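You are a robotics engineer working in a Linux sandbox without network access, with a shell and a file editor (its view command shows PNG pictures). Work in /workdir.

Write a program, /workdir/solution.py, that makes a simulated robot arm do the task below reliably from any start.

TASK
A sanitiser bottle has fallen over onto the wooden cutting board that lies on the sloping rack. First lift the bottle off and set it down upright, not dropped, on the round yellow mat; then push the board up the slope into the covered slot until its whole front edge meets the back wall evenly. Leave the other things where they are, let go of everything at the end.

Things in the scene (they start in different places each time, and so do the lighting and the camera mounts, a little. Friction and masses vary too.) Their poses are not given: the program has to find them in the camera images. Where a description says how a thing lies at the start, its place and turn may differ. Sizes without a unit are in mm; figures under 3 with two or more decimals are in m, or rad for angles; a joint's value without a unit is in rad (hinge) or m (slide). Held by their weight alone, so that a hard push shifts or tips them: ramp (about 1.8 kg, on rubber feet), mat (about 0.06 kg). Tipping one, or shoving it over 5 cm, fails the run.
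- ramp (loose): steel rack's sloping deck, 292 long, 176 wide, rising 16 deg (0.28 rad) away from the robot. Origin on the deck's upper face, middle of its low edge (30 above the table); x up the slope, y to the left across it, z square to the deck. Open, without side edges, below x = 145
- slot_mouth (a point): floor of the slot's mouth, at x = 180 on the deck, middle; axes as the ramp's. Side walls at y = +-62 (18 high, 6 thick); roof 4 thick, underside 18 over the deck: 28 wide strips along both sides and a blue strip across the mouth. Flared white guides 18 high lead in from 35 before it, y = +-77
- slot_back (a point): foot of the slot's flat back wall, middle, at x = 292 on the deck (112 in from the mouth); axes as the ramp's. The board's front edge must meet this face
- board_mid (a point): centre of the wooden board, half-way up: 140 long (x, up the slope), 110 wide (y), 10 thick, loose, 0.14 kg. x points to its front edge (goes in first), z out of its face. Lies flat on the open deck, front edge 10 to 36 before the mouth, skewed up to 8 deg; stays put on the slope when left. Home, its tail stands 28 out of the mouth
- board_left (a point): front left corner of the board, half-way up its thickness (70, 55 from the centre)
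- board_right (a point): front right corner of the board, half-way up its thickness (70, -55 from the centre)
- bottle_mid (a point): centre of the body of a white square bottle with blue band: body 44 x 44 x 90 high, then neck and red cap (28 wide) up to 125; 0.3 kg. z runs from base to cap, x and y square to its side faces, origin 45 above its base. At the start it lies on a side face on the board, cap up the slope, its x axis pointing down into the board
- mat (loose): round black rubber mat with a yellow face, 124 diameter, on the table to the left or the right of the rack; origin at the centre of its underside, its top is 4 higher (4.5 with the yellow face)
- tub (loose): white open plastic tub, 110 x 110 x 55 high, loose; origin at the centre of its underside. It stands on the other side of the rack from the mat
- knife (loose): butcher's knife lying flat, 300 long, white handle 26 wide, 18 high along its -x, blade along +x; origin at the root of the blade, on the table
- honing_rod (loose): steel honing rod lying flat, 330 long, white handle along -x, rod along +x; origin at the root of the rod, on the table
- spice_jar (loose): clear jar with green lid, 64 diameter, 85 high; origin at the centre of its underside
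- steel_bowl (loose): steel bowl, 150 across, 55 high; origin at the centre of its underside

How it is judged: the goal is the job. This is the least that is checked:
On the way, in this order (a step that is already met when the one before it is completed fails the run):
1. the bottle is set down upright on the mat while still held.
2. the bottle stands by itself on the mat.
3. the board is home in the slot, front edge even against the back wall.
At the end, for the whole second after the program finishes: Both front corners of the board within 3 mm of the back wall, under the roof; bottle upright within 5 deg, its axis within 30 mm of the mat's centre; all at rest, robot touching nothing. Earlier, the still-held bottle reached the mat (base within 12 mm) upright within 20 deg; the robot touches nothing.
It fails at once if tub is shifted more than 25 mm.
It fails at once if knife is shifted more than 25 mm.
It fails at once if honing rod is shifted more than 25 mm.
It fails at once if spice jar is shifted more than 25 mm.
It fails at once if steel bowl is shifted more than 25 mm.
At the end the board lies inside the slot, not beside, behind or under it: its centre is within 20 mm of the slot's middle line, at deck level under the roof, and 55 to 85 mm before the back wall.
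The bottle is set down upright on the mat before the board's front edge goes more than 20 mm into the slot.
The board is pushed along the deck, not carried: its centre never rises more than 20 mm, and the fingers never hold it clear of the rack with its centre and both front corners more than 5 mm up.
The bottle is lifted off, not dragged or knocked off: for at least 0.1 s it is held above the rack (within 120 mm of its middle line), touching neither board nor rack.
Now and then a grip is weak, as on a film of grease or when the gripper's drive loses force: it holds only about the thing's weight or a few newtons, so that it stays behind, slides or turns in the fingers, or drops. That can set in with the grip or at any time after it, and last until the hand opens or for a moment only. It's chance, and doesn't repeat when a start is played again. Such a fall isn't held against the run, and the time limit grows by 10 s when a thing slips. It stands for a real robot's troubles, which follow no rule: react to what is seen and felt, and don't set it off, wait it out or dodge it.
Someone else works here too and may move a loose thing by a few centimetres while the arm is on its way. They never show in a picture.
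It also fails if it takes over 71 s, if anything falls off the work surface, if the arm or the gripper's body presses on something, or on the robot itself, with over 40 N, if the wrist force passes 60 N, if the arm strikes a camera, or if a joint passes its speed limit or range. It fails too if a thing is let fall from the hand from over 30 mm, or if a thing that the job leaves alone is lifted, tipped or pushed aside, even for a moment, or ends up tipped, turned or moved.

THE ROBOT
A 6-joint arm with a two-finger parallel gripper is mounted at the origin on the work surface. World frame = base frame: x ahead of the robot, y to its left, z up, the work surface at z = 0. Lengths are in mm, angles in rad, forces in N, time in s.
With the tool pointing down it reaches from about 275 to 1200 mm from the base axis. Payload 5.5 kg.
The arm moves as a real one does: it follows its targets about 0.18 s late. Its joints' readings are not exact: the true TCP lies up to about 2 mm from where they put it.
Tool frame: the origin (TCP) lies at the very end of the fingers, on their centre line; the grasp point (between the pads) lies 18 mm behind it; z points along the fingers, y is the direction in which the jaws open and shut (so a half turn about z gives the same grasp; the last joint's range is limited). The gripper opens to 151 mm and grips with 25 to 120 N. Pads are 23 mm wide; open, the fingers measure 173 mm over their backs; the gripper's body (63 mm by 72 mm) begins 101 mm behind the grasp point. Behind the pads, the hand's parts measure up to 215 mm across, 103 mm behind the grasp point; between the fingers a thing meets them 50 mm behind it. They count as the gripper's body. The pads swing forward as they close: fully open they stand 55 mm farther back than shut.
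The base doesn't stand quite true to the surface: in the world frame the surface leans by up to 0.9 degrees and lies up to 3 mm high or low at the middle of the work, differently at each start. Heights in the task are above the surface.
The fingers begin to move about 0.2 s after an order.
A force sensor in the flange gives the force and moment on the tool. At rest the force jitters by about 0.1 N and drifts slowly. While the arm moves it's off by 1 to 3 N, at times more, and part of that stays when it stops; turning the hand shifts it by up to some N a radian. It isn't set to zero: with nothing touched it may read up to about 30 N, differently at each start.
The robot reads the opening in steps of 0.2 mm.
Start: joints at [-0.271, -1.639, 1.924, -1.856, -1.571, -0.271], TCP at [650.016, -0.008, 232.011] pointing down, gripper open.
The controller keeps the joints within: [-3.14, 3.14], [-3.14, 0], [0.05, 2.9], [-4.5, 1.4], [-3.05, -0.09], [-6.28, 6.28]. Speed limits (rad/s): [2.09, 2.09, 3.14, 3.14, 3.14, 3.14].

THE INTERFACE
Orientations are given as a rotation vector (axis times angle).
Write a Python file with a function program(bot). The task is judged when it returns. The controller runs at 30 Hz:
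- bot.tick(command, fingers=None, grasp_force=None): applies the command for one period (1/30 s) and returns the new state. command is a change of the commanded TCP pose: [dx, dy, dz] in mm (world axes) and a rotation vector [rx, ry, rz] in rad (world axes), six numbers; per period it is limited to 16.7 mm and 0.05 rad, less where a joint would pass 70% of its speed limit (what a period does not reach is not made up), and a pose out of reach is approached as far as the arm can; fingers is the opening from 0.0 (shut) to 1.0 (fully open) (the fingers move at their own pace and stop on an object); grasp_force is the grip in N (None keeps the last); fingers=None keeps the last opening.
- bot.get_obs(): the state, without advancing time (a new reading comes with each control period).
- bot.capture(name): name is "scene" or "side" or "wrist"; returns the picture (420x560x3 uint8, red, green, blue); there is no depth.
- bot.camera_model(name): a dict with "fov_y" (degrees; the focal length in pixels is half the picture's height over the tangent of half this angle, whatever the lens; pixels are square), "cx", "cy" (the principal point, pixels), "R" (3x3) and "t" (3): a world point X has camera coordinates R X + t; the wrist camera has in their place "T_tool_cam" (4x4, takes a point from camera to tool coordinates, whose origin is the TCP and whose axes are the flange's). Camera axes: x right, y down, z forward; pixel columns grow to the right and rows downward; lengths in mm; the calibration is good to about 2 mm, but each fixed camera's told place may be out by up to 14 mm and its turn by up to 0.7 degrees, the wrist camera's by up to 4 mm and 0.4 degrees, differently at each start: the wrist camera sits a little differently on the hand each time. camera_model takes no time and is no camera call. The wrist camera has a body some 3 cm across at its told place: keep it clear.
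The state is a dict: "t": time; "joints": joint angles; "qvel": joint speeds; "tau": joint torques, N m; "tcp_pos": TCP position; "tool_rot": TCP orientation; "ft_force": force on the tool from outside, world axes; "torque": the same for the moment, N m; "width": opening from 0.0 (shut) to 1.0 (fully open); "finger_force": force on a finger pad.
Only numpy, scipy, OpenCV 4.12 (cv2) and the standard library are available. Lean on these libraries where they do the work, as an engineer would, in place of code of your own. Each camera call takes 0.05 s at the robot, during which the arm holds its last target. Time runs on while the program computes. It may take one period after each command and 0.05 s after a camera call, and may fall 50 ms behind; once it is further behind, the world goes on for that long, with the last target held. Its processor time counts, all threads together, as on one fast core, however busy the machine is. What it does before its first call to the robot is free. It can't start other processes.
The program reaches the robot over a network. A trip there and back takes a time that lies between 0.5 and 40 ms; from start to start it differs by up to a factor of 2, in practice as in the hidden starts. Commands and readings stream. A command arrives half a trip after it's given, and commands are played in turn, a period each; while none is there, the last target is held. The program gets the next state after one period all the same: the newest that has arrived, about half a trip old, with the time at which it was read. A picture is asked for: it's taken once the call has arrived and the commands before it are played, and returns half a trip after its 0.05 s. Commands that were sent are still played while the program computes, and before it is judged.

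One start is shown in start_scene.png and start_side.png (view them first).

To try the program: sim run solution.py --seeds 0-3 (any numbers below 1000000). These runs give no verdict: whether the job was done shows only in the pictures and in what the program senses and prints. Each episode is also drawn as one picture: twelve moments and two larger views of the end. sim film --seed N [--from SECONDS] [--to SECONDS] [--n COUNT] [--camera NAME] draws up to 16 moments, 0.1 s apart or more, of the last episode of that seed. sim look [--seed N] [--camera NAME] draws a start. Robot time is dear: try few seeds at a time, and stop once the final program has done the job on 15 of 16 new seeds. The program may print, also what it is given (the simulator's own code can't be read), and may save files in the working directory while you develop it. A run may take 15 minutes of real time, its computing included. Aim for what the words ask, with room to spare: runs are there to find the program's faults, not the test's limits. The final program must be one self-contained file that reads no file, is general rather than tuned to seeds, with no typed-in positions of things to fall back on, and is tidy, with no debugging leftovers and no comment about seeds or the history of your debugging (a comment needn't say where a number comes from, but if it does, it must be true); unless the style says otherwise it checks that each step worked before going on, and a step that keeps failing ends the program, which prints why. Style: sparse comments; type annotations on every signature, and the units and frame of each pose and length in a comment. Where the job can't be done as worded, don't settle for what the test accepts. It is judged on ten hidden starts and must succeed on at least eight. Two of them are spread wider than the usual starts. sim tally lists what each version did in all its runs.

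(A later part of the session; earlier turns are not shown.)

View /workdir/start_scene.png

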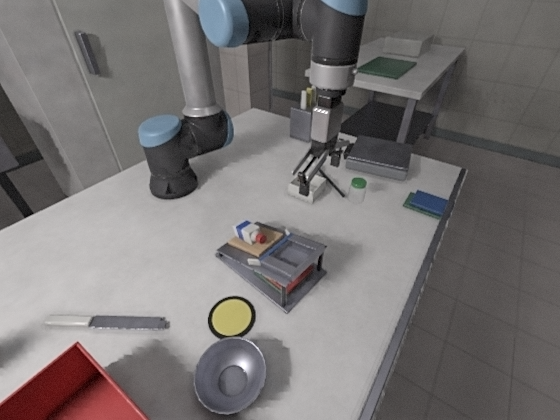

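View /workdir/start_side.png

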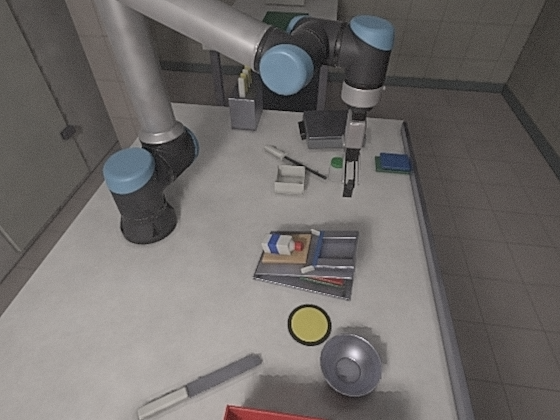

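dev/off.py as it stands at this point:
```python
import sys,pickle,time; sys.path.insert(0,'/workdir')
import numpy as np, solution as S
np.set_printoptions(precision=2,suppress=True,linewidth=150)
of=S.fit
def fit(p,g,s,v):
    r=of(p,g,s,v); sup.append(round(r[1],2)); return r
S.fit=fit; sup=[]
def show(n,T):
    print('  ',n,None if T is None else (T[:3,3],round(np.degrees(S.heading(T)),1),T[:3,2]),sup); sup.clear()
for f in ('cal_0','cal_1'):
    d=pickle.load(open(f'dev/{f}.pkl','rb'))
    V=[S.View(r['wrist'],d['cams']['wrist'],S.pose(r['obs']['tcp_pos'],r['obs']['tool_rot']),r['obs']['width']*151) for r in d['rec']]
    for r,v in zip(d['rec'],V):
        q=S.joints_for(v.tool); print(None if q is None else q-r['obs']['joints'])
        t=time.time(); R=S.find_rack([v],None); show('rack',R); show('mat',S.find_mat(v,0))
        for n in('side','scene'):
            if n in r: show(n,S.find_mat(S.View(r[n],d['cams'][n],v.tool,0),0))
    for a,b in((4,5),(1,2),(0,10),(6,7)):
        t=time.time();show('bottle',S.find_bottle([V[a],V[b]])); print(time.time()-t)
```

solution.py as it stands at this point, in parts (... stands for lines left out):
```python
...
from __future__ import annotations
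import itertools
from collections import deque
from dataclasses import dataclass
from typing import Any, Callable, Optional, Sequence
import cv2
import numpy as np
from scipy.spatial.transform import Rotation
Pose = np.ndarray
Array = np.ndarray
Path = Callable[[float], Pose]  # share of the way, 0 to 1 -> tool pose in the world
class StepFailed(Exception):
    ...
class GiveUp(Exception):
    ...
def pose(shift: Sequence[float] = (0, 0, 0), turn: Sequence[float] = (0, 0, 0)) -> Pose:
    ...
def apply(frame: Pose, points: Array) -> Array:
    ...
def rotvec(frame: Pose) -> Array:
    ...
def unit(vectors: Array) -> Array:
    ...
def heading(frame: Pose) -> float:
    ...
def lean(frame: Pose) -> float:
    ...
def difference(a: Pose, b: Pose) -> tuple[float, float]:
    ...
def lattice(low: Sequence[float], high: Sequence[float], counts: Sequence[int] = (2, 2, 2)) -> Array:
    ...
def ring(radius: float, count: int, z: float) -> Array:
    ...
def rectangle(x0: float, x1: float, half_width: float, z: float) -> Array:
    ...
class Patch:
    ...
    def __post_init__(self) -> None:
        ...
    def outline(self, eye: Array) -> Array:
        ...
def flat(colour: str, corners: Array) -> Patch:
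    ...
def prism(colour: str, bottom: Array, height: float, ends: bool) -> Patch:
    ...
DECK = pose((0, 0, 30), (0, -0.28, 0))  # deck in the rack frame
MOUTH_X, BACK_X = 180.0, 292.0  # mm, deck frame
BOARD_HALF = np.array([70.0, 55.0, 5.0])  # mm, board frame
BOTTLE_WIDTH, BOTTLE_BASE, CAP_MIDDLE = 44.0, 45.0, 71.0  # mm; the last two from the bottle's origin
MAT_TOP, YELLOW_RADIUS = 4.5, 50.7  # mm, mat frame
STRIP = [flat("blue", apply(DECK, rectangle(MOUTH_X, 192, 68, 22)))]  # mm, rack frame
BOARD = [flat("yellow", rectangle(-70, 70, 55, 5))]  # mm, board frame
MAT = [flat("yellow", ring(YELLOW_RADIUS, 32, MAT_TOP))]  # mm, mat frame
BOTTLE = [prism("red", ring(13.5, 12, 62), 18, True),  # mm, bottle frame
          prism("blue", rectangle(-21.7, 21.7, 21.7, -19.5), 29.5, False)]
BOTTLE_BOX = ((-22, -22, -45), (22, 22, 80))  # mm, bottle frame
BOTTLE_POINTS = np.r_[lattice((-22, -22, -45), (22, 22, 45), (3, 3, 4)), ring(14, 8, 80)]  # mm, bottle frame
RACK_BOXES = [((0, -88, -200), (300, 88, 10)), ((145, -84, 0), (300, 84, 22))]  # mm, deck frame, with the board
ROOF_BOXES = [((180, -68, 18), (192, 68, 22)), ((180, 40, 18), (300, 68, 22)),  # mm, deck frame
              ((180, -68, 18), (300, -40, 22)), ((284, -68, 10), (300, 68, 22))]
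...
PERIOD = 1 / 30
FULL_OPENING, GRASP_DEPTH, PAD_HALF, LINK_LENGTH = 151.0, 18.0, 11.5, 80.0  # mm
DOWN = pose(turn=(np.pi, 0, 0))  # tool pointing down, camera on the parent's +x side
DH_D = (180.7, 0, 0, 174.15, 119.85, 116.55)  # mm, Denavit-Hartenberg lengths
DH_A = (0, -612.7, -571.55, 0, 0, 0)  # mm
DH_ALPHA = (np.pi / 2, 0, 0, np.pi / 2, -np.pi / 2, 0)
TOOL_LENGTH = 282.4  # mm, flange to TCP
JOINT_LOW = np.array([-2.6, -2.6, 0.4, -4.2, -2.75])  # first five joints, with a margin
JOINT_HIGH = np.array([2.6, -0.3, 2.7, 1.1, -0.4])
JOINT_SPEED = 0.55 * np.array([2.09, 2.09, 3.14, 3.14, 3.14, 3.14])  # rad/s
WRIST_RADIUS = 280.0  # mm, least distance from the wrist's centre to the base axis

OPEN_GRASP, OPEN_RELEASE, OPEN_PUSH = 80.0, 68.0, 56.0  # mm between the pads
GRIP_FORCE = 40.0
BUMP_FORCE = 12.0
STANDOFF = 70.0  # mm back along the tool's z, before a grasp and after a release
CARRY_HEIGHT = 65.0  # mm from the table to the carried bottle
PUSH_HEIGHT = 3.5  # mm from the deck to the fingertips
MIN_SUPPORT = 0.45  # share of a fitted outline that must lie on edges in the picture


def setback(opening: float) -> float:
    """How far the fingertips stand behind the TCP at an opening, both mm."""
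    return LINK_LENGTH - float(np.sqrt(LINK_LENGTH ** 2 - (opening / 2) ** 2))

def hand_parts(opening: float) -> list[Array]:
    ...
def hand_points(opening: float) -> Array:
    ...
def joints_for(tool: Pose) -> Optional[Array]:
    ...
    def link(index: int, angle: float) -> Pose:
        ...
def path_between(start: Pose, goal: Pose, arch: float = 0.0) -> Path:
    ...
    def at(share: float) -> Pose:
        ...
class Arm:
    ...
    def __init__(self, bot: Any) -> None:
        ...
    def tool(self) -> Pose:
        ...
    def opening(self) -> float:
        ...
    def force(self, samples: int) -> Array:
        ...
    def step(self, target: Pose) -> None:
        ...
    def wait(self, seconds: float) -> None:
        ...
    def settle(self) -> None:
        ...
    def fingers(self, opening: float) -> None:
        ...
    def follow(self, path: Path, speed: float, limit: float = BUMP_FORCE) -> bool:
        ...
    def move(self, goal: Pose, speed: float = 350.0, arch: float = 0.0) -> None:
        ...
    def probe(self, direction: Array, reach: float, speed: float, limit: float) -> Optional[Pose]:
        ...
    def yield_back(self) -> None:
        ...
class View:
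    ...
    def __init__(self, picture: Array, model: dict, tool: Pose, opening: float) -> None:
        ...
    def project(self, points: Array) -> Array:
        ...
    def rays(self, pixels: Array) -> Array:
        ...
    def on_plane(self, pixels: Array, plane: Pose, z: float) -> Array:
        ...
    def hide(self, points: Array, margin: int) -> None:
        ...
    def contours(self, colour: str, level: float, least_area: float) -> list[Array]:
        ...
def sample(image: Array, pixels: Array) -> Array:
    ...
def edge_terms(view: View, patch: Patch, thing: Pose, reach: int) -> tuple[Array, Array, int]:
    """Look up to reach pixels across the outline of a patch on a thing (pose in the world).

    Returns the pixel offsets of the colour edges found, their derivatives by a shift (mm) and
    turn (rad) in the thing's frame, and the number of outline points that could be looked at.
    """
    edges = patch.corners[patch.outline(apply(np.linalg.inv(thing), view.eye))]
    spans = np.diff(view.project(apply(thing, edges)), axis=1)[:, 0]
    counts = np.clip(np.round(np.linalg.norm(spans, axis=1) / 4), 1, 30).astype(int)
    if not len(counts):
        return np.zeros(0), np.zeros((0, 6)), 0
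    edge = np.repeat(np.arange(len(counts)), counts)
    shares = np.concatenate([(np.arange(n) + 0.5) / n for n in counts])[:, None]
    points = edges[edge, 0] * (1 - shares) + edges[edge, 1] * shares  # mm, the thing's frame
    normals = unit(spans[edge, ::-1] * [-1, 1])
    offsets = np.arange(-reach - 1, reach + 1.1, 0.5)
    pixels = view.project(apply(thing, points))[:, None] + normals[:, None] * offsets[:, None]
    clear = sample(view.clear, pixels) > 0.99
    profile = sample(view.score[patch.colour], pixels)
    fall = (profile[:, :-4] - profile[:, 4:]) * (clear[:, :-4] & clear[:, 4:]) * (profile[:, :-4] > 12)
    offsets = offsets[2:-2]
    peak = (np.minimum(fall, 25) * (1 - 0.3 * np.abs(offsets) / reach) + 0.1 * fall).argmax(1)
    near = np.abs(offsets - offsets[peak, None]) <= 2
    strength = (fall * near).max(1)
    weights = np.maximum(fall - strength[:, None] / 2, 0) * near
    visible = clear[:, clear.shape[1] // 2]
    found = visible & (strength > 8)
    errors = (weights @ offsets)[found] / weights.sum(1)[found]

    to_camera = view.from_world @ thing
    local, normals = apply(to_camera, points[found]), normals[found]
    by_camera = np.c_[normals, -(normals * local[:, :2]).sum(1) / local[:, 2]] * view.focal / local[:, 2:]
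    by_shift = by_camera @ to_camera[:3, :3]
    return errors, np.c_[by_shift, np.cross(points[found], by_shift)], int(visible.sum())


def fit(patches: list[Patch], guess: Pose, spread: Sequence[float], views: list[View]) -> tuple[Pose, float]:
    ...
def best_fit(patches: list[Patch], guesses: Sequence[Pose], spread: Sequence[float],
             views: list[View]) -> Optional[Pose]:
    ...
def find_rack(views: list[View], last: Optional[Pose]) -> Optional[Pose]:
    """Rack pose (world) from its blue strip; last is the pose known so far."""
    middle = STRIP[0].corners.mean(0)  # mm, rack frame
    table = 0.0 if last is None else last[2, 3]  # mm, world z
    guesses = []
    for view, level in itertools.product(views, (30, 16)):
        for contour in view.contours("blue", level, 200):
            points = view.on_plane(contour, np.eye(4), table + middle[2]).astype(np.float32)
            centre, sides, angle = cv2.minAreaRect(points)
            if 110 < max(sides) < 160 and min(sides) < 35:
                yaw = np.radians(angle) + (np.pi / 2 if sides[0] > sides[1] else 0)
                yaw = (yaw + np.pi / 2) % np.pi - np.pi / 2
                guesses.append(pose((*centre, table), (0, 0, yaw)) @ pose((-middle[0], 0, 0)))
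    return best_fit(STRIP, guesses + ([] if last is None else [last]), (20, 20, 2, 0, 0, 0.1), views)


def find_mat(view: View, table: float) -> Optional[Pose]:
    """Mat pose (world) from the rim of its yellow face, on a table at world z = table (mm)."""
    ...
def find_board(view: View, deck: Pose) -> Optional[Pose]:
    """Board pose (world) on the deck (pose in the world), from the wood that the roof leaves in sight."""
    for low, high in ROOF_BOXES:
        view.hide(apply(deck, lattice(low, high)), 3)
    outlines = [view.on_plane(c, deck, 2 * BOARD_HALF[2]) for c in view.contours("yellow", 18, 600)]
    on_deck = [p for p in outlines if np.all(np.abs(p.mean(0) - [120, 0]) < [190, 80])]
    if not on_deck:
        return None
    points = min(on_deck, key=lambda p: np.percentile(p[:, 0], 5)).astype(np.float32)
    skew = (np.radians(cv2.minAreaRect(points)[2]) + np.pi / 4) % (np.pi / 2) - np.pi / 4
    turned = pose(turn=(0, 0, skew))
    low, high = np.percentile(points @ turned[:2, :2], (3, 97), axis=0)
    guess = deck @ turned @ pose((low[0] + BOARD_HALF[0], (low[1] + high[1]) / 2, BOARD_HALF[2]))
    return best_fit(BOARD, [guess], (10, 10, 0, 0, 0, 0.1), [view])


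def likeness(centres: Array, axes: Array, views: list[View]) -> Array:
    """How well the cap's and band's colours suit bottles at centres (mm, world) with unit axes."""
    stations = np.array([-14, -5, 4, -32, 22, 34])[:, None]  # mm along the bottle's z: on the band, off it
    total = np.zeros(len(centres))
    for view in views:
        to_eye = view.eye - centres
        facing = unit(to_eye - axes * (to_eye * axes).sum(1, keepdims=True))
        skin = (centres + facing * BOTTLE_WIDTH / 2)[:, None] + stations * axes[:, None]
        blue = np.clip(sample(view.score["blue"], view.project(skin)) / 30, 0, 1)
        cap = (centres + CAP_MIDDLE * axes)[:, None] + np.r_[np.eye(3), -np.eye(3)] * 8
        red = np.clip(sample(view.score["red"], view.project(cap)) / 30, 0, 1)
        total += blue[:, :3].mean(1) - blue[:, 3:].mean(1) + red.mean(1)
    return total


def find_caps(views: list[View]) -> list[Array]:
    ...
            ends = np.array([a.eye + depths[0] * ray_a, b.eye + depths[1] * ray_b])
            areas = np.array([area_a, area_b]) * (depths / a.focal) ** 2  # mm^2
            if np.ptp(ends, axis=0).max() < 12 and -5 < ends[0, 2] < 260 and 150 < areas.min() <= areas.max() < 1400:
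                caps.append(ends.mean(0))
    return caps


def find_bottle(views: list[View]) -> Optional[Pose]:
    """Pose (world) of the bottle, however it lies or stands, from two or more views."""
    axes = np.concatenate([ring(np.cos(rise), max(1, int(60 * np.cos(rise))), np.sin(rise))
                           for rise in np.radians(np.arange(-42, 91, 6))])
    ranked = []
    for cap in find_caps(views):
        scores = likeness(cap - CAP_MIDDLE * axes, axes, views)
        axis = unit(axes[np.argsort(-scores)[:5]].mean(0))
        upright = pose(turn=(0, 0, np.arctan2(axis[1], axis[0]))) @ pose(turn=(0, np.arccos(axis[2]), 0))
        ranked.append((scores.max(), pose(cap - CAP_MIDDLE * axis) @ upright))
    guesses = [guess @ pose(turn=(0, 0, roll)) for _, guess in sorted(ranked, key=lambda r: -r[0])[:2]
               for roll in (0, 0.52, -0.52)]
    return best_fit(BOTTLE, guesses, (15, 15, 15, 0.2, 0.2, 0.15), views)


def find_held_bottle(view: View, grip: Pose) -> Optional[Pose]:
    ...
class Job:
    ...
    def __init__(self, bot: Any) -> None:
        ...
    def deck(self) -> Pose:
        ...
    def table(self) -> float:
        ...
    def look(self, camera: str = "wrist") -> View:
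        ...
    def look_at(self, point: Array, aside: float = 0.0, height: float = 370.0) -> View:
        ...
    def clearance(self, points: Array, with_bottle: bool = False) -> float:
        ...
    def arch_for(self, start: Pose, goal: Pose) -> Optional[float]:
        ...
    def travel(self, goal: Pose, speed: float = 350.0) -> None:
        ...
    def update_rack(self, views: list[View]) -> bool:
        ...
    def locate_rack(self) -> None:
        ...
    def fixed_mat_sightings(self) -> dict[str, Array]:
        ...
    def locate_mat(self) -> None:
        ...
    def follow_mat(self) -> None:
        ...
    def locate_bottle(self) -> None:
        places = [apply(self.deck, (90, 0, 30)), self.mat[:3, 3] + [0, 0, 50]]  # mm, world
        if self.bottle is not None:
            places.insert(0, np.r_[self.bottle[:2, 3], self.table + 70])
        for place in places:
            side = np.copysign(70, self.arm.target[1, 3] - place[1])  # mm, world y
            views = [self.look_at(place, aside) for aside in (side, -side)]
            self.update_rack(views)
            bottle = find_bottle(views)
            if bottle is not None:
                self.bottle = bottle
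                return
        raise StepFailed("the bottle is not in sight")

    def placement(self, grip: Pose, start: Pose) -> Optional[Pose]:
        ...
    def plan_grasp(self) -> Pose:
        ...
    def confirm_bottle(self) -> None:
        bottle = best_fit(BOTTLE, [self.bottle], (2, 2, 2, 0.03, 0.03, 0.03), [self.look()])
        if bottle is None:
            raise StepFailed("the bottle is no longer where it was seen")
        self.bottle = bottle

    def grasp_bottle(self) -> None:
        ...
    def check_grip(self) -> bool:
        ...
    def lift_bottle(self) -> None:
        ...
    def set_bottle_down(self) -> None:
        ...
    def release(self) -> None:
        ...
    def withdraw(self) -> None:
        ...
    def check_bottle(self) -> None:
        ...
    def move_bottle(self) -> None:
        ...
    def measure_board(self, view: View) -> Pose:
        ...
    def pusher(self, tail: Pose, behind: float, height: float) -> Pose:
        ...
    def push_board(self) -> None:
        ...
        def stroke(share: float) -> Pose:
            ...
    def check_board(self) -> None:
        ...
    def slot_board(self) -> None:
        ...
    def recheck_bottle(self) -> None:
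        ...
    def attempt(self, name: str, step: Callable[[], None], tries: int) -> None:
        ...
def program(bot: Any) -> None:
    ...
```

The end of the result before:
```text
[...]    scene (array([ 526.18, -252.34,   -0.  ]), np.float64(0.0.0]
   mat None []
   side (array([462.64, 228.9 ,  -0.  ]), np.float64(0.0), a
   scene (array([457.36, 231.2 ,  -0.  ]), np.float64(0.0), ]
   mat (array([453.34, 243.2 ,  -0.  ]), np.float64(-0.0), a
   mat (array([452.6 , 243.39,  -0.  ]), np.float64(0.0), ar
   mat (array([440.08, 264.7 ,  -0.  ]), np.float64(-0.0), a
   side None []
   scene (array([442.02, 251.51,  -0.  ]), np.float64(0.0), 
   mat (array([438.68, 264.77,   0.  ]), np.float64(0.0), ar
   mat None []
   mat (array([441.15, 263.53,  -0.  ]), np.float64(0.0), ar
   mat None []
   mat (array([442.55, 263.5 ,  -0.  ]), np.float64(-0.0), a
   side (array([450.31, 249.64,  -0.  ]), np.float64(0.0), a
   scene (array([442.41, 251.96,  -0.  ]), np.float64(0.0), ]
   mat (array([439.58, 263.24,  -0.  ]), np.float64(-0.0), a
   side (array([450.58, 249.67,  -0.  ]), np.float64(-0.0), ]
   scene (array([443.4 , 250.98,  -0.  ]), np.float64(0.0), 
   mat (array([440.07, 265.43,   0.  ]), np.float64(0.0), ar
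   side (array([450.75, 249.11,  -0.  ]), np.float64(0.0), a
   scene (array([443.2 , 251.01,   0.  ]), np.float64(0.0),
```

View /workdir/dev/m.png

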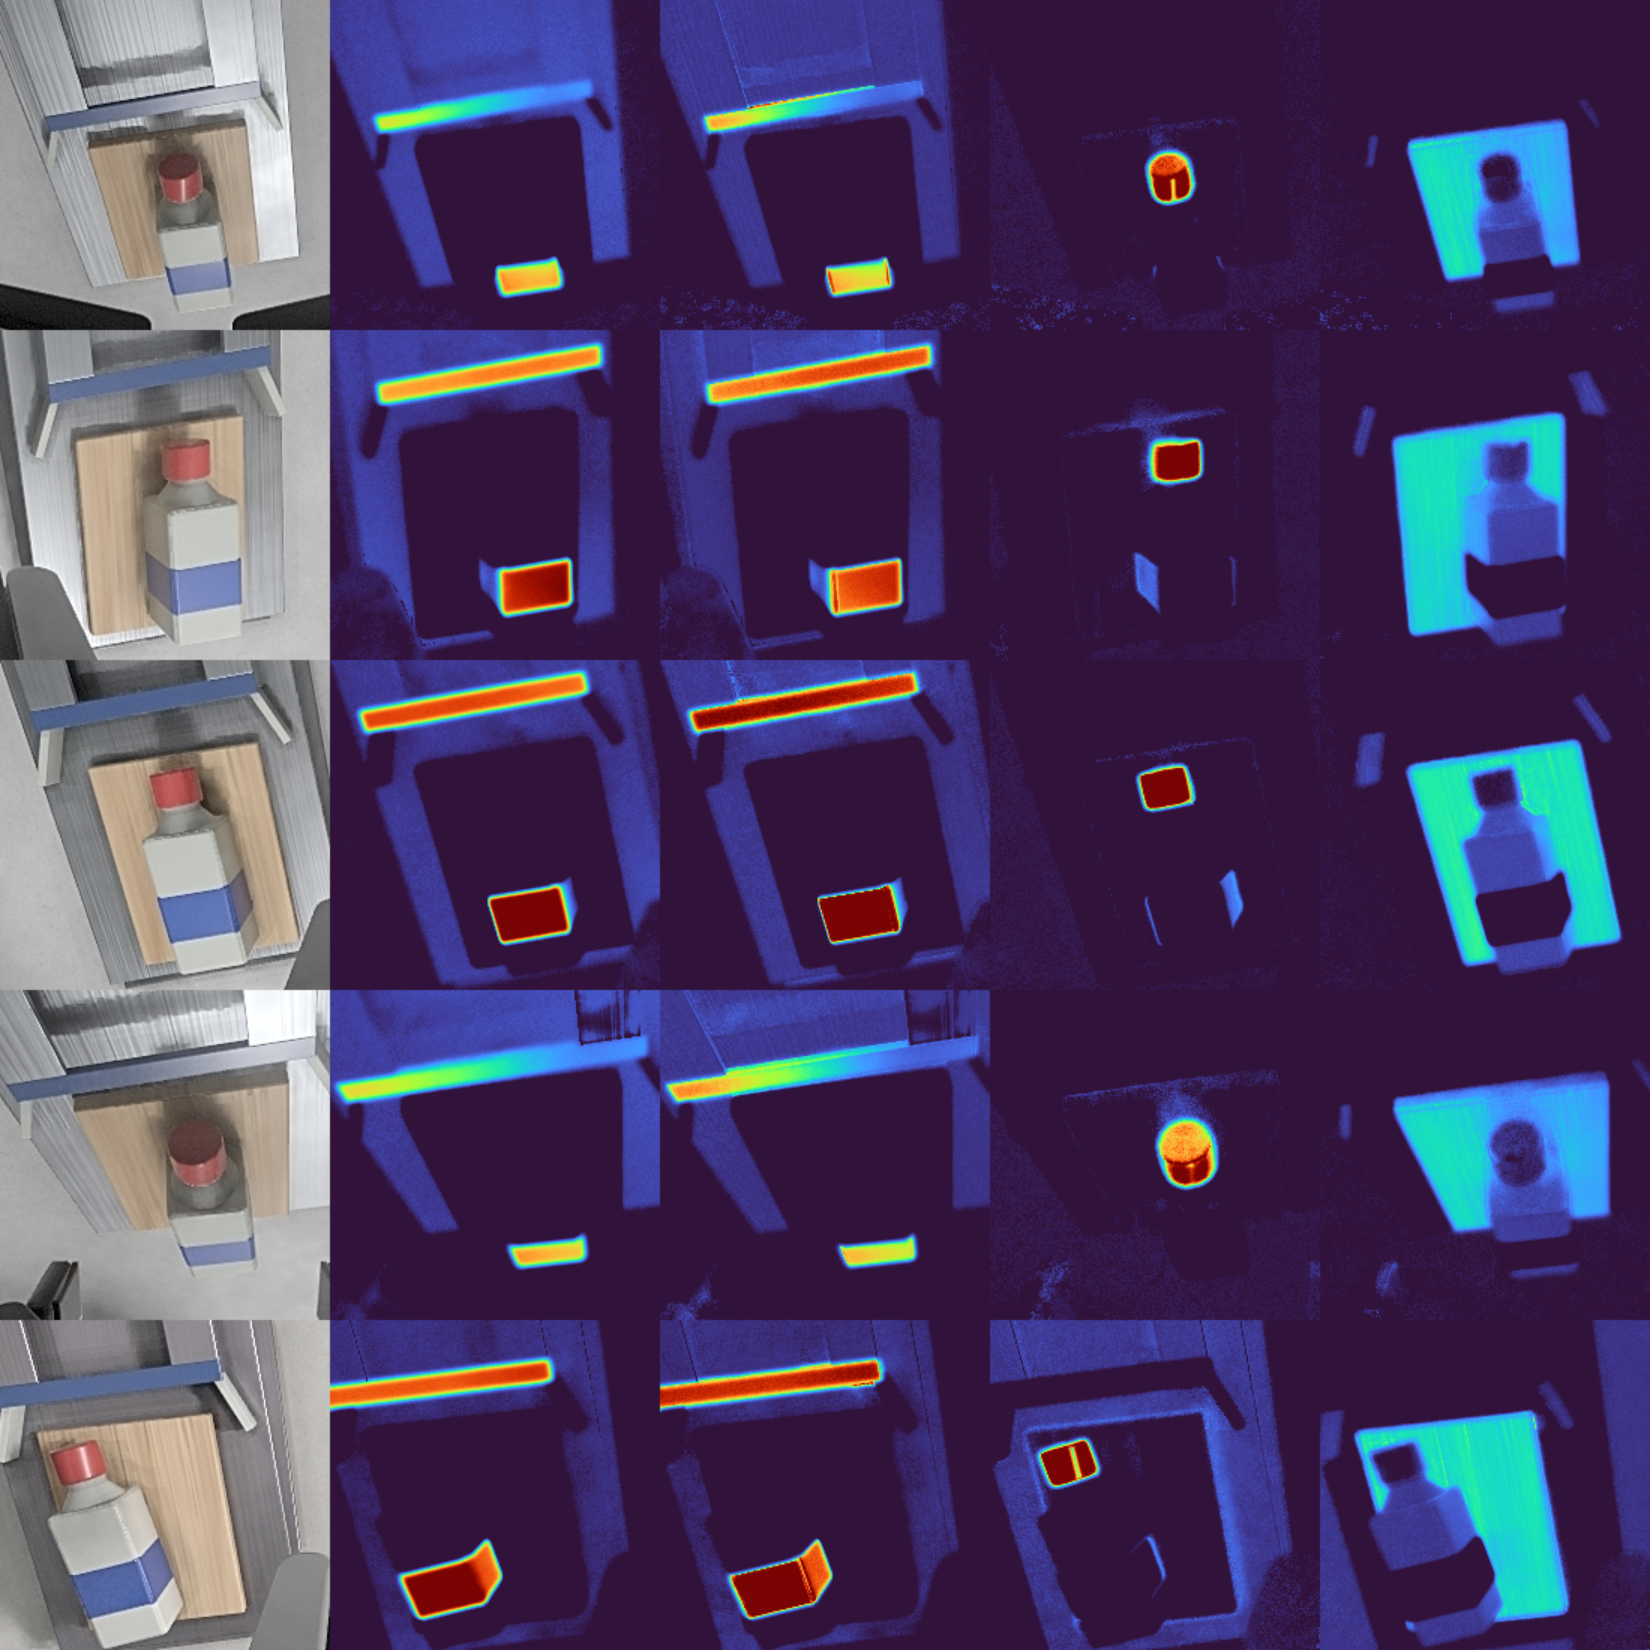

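```bash
cd /workdir; python3 - <<'E'
s=open('solution.py').read()
def rep(a,b):
    global s
    assert s.count(a)==1,a
    s=s.replace(a,b)
rep("""    fall = (profile[:, :-4] - profile[:, 4:]) * (clear[:, :-4] & clear[:, 4:]) * (profile[:, :-4] > 12)
""","""    coloured = profile[:, :-4] > FAINTEST[patch.colour]
    fall = (profile[:, :-4] - profile[:, 4:]) * (clear[:, :-4] & clear[:, 4:] & coloured)
""")
rep("""MIN_SUPPORT = 0.45""","""FAINTEST = {"red": 12, "blue": 2, "yellow": 10}  # least colour score just inside an edge
MIN_SUPPORT = 0.45""")
rep("""            if 110 < max(sides) < 160 and min(sides) < 35:
""","""            if 70 < max(sides) < 160 and min(sides) < 25:
""")
rep("""                guesses.append(pose((*centre, table), (0, 0, yaw)) @ pose((-middle[0], 0, 0)))
""","""                faded = (136 - max(sides)) / 2  # mm, rack y; glare may hide either end
                guesses += [pose((*centre, table), (0, 0, yaw)) @ pose((-middle[0], y, 0))
                            for y in ((faded, -faded) if faded > 5 else (0,))]
""")
rep(s[s.index("    outlines = [view.on_plane(c, deck"):s.index("def likeness")],'''    guesses = []
    for level in (20, 30, 12):
        outlines = [view.on_plane(c, deck, 2 * BOARD_HALF[2]) for c in view.contours("yellow", level, 600)]
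        on_deck = [p for p in outlines if np.all(np.abs(p.mean(0) - [120, 0]) < [190, 80])]
        if on_deck:
            points = min(on_deck, key=lambda p: np.percentile(p[:, 0], 5)).astype(np.float32)  # mm, deck frame
            skew = (np.radians(cv2.minAreaRect(points)[2]) + np.pi / 4) % (np.pi / 2) - np.pi / 4
            turned = pose(turn=(0, 0, skew))
            low, high = np.percentile(points @ turned[:2, :2], (3, 97), axis=0)
            guesses.append(deck @ turned @ pose((low[0] + BOARD_HALF[0], (low[1] + high[1]) / 2, BOARD_HALF[2])))
    return best_fit(BOARD, guesses, (10, 10, 0, 0, 0, 0.1), [view])


''')
rep('''def find_bottle(views: list[View]) -> Optional[Pose]:
    """Pose (world) of the bottle, however it lies or stands, from two or more views."""
''','''def lying_flat(bottle: Pose, deck: Pose) -> Optional[Pose]:
    """The bottle rolled on to a side face, if it lies along the deck or the table; poses in the world."""
    x, y, z = apply(np.linalg.inv(deck), bottle[:3, 3])  # mm, deck frame
    up = deck[:3, 2] if x > -10 and abs(y) < 88 and z > 10 else np.array([0, 0, 1.0])
    if abs(up @ bottle[:3, 2]) > 0.12:
        return None
    return bottle @ pose(turn=(0, 0, np.arctan2(-up @ bottle[:3, 1], -up @ bottle[:3, 0])))


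def find_bottle(views: list[View], deck: Pose) -> Optional[Pose]:
    """Pose (world) of the bottle, however it lies or stands, from two views; deck is in the world."""
''')
rep("""    return best_fit(BOTTLE, guesses, (15, 15, 15, 0.2, 0.2, 0.15), views)
""","""    bottle = best_fit(BOTTLE, guesses, (15, 15, 15, 0.2, 0.2, 0.15), views)
    lying = None if bottle is None else lying_flat(bottle, deck)
    return bottle if lying is None else fit(BOTTLE, lying, (3, 3, 3, 0.05, 0.02, 0), views)[0]
""")
rep("bottle = find_bottle(views)","bottle = find_bottle(views, self.deck)")
rep("(2, 2, 2, 0.03, 0.03, 0.03)","(2, 2, 2, 0.03, 0.01, 0.005)")
open('solution.py','w').write(s)
E
sed -i 's/S.find_bottle(\[V\[a\],V\[b\]\])/S.find_bottle([V[a],V[b]],R@S.DECK)/' dev/off.py; python3 dev/off.py | grep -E "bottle|rack"
cat > dev/wrap.txt <<'E'


import pickle as _pk, glob as _gl
_program = program
_of = fit
_LOG = []
def fit(p, g, s, v):
    r = _of(p, g, s, v)
    _LOG.append(('fit', {id(STRIP):'strip',id(MAT):'mat',id(BOARD):'board',id(BOTTLE):'bottle'}[id(p)], r[0], r[1], [w.idx for w in v]))
    return r
class _Rec:
    def __init__(s, b): s.b=b; s.ticks=[]; s.pics=[]
    def tick(s,c,f=None,g=None):
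        o=s.b.tick(c,f,g); s.ticks.append((o,np.array(c),f)); return o
    def get_obs(s): return s.b.get_obs()
    def camera_model(s,n): return s.b.camera_model(n)
    def capture(s,n):
        im=s.b.capture(n); s.pics.append((n,im,s.b.get_obs())); View.count=len(s.pics)-1; return im
_vi=View.__init__
def _init(self,*a): _vi(self,*a); self.idx=View.count
View.__init__=_init
def program(bot):
    r=_Rec(bot)
    try: _program(r)
    finally:
        import time as _t
        k=f"{_t.time_ns()%10**9:09d}_{abs(r.ticks[0][0]['ft_force'][0]):.2f}"
        print('rec',k)
        _pk.dump(dict(ticks=r.ticks,pics=r.pics,log=_LOG,cams={n:bot.camera_model(n) for n in('scene','side','wrist')}),open(f'/workdir/dev/rec_{k}.pkl','wb'))
E
cat > dev/go.sh <<'E'
cd /workdir; cat solution.py dev/wrap.txt $2 > dev/recorded.py; sim run dev/recorded.py --seeds $1
E
bash dev/go.sh 1
```

```text
   rack None [0.36, 0.41]
   rack (array([450.23, -10.58,  -0.17]), np.float64(10.0), array([0., 0., 1.])) [1.0]
   rack (array([449.44, -10.51,  -0.78]), np.float64(10.0), array([0., 0., 1.])) [1.0]
   rack (array([449.11, -10.56,  -0.89]), np.float64(9.9), array([0., 0., 1.])) [1.0]
   rack (array([448.36,  -9.1 ,  -0.63]), np.float64(10.0), array([ 0., -0.,  1.])) [1.0]
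   rack (array([450.15, -11.42,  -0.11]), np.float64(9.9), array([0., 0., 1.])) [1.0]
   rack (array([449.31, -14.31,  -0.75]), np.float64(10.0), array([0., 0., 1.])) [1.0]
   rack (array([452.26,  -8.94,  -0.8 ]), np.float64(10.0), array([ 0., -0.,  1.])) [1.0]
   rack (array([450.78, -11.27,   0.23]), np.float64(10.1), array([0., 0., 1.])) [0.4, 0.48]
   rack (array([448.07, -11.77,  -0.19]), np.float64(9.9), array([ 0., -0.,  1.])) [1.0]
   rack (array([449.81, -10.23,  -0.31]), np.float64(10.0), array([0., 0., 1.])) [1.0]
   bottle (array([501.31,  -8.88,  75.37]), np.float64(10.0), array([0.95, 0.16, 0.28])) [0.65, 0.61, 0.58, 0.71]
   bottle (array([500.59,  -9.34,  76.98]), np.float64(10.1), array([0.96, 0.16, 0.25])) [0.99, 0.99]
   bottle (array([501.23,  -8.88,  75.79]), np.float64(10.0), array([0.95, 0.16, 0.28])) [0.98, 0.98]
   bottle (array([499.24, -10.88,  63.51]), np.float64(10.1), array([0.97, 0.16, 0.21])) [0.55, 0.46, 0.53, 0.54]
   rack (array([434.74,  -7.56,   0.21]), np.float64(7.2), array([0., 0., 1.])) [1.0]
   rack (array([434.91,  -8.18,   0.25]), np.float64(7.2), array([-0., -0.,  1.])) [1.0]
   rack (array([434.36,  -7.88,  -0.04]), np.float64(7.1), array([0., 0., 1.])) [1.0]
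   rack (array([434.37,  -8.13,  -0.07]), np.float64(7.1), array([ 0., -0.,  1.])) [1.0]
   rack (array([433.26,  -7.51,  -0.39]), np.float64(7.2), array([ 0., -0.,  1.])) [1.0]
   rack (array([435.39,  -7.94,   0.66]), np.float64(7.1), array([-0., -0.,  1.])) [1.0]
   rack (array([435.6 ,  -8.89,   0.19]), np.float64(7.1), array([-0., -0.,  1.])) [1.0]
   rack (array([434.12,  -6.92,  -0.11]), np.float64(7.2), array([ 0., -0.,  1.])) [1.0]
   rack (array([435.27,  -8.21,   0.2 ]), np.float64(7.1), array([0., 0., 1.])) [1.0]
   rack (array([433.97,  -8.95,   0.08]), np.float64(7.0), array([-0., -0.,  1.])) [1.0]
   rack (array([434.64,  -7.38,  -0.01]), np.float64(7.2), array([0., 0., 1.])) [1.0]
   bottle (array([493.38,  15.33,  78.21]), np.float64(7.7), array([0.93, 0.23, 0.3 ])) [0.75, 0.44, 0.62, 0.78]
   bottle (array([492.3 ,  14.57,  77.35]), np.float64(7.2), array([0.93, 0.24, 0.27])) [0.82, 0.96, 0.75]
   bottle (array([492.85,  15.01,  76.59]), np.float64(7.4), array([0.93, 0.24, 0.28])) [0.86, 0.86]
   bottle (array([492.06,  14.63,  73.85]), np.float64(6.9), array([0.93, 0.24, 0.26])) [0.89, 0.9]
seed 1: ran (67.63 s, 0.31 s of it while the program computed)
  peaks (forces smoothed over 0.04 s; joint_speed as a share of its limit): {'wrist_N': 17.11, 'joint_speed': 0.51}
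  printed:
    find the rack, try 1, at 1.2 s: the rack's blue strip is not in sight
    find the rack: done at 1.2 s
    find the mat: done at 3.4 s
    stand the bottle on the mat, try 1, at 29.4 s: the bottle is not in sight
    stand the bottle on the mat, try 2, at 38.6 s: the bottle is not in sight
    stand the bottle on the mat, try 3, at 47.9 s: the bottle is not in sight
    stand the bottle on the mat, try 4, at 57.1 s: the bottle is not in sight
    stand the bottle on the mat, try 5, at 66.2 s: the bottle is not in sight
    stopped: 'stand the bottle on the mat' failed 5 times
    rec 469882294_2.80
seed 1 drawn, picture: /workdir/pics/film_4_1.png
1 run
```

View /workdir/pics/film_4_1.png

```bash
cd /workdir; cat > dev/show.py <<'E'
import sys,pickle,glob; sys.path.insert(0,'/workdir')
import numpy as np, cv2, solution as S
np.set_printoptions(precision=2,suppress=True,linewidth=170)
def load(k): return pickle.load(open(glob.glob(f'/workdir/dev/rec_{k}*')[0],'rb'))
def view(d,i):
    n,im,o=d['pics'][i]; return S.View(im,d['cams'][n],S.pose(o['tcp_pos'],o['tool_rot']),o['width']*151)
if __name__=='__main__':
    d=load(sys.argv[1]); t0,t1=(float(sys.argv[2]),float(sys.argv[3])) if len(sys.argv)>2 else (0,99)
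    P=dict(strip=S.STRIP,mat=S.MAT,board=S.BOARD,bottle=S.BOTTLE); ims=[]
    for i,(n,im,o) in enumerate(d['pics']):
        if not t0<=o['t']<=t1: continue
        v=view(d,i); im=im.copy(); best={}
        for _,k,T,s,idx in d['log']:
            if i in idx and s>=best.get(k,(0,-1))[1]: best[k]=(T,s)
        for k,(T,s) in best.items():
            G=np.linalg.inv(v.tool)@T
            print(i,n,round(o['t'],1),k,round(s,2),T[:3,3],T[:3,2] if k=='bottle' else round(np.degrees(S.heading(T)),1),*((G[:3,3],G[:3,2]) if k=='bottle' else ()))
            for p in P[k]:
                for e in p.corners[p.outline(S.apply(np.linalg.inv(T),v.eye))]:
                    a,b=(v.project(S.apply(T,e))*16).astype(int); cv2.line(im,tuple(a),tuple(b),(0,255,0),1,cv2.LINE_AA,4)
        cv2.putText(im,f"{i} t={o['t']:.1f}",(5,20),0,.7,(255,0,255),2)
        if n=='wrist': ims.append(im)
    ims=ims[:20]; ims+=[0*ims[0]]*(-len(ims)%4)
    cv2.imwrite('/workdir/dev/m.png',np.vstack([np.hstack(ims[i:i+4]) for i in range(0,len(ims),4)])[...,::-1])
E
python3 dev/show.py 4698 0 30
```

View /workdir/dev/m.png

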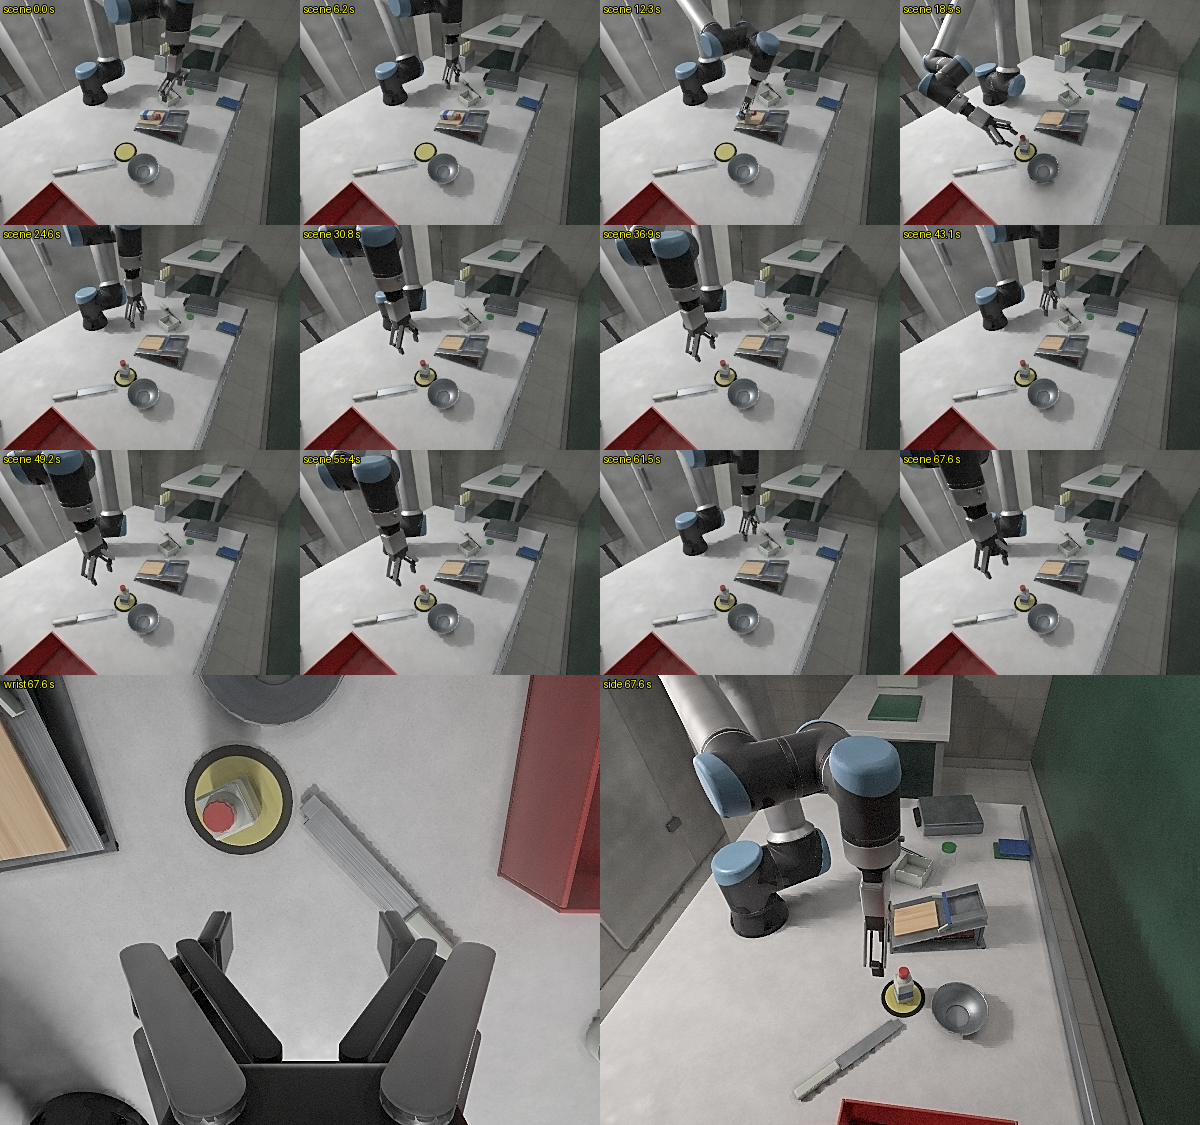

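```text
0 wrist 0.1 strip 0.41 [452.   -13.2    0.09] 11.0
1 wrist 1.2 strip 0.65 [450.81 -11.17   0.13] 10.3
2 side 1.3 mat 1.0 [ 516.16 -258.16    0.13] -0.0
3 scene 1.4 mat 1.0 [ 526.21 -252.44    0.13] 0.0
4 wrist 3.2 mat 1.0 [ 514.41 -246.9     0.13] 0.0
5 side 3.3 mat 1.0 [ 516.26 -258.15    0.13] -0.0
6 scene 3.4 mat 1.0 [ 526.22 -252.42    0.13] 0.0
7 wrist 4.9 strip 0.99 [449.75 -10.72   0.33] 9.9
7 wrist 4.9 bottle 0.8 [501.06 -11.11  76.45] [0.95 0.18 0.26] [  6.69 -60.99 154.87] [ 0.95 -0.18 -0.26]
8 wrist 6.3 strip 0.99 [449.75 -10.72   0.33] 9.9
8 wrist 6.3 bottle 0.8 [501.06 -11.11  76.45] [0.95 0.18 0.26] [  6.69  79.04 154.88] [ 0.95 -0.18 -0.26]
9 wrist 7.8 bottle 1.0 [501.44  -9.82  79.33] [0.95 0.16 0.26] [-3.    0.43 58.7 ] [ 0.71  0.   -0.7 ]
10 wrist 8.8 bottle 0.9 [502.38  -9.87  80.06] [0.95 0.16 0.26] [-1.68  0.21 15.19] [ 0.71 -0.   -0.71]
11 wrist 10.5 bottle 1.0 [502.4   -7.94  80.61] [0.95 0.16 0.27] [-2.03 -1.96 -9.29] [ 0.7  -0.   -0.71]
12 wrist 11.4 bottle 1.0 [501.9   -7.94 102.  ] [0.95 0.16 0.26] [-2.24 -1.91 -8.9 ] [ 0.71 -0.   -0.71]
13 side 11.5 mat 1.0 [ 516.21 -258.26    0.33] 0.0
14 scene 11.5 mat 1.0 [ 526.32 -252.5     0.33] 0.0
15 wrist 14.1 bottle 0.94 [ 514.04 -246.67  114.63] [ 0. -0.  1.] [-2.26 -2.08 -9.01] [ 0.71 -0.   -0.71]
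16 side 14.2 mat 0.84 [ 516.65 -258.81    0.33] 0.0
17 scene 14.3 mat 0.88 [ 526.95 -253.01    0.33] 0.0
18 wrist 15.6 bottle 0.94 [ 514.6  -247.21   58.83] [-0. -0.  1.] [-2.12 -2.22 -9.13] [ 0.71  0.   -0.71]
19 side 15.7 mat 0.62 [ 516.78 -258.15    0.33] 0.0
20 scene 15.8 mat 0.75 [ 526.4  -252.42    0.33] 0.0
21 wrist 17.4 bottle 0.94 [ 514.6  -247.32   48.47] [ 0. -0.  1.] [-2.11 -2.21 -9.24] [ 0.71  0.   -0.71]
22 wrist 21.1 bottle 0.0 [ 515.51 -246.75   48.24] [0.01 0.01 1.  ] [ 33.94  85.07 149.56] [ 0.01 -0.01 -1.  ]
23 wrist 22.0 strip 0.38 [449.82 -10.71   0.33] 7.8
23 wrist 22.0 bottle 0.0 [ 580.88 -274.24  111.98] [-0.9   0.39  0.2 ] [ 99.65  92.19 105.78] [-0.9  -0.39 -0.2 ]
24 wrist 23.3 strip 0.38 [449.82 -10.71   0.33] 7.8
24 wrist 23.3 bottle 0.0 [ 580.88 -274.24  111.98] [-0.9   0.39  0.2 ] [ 99.66 -47.72 105.83] [-0.9  -0.39 -0.2 ]
25 wrist 25.0 strip 0.98 [449.76 -10.9    0.7 ] 9.9
26 wrist 26.4 strip 0.98 [449.76 -10.9    0.7 ] 9.9
27 wrist 28.1 strip 0.0 [449.76 -10.9    0.7 ] 9.9
27 wrist 28.1 bottle 0.0 [ 586.6  -259.67  129.09] [-0.98  0.19 -0.06] [105.06  78.08  68.73] [-0.98 -0.19  0.06]
28 wrist 29.4 strip 0.0 [449.76 -10.9    0.7 ] 9.9
28 wrist 29.4 bottle 0.0 [ 586.6  -259.67  129.09] [-0.98  0.19 -0.06] [105.06 -61.85  68.72] [-0.98 -0.19  0.06]
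```

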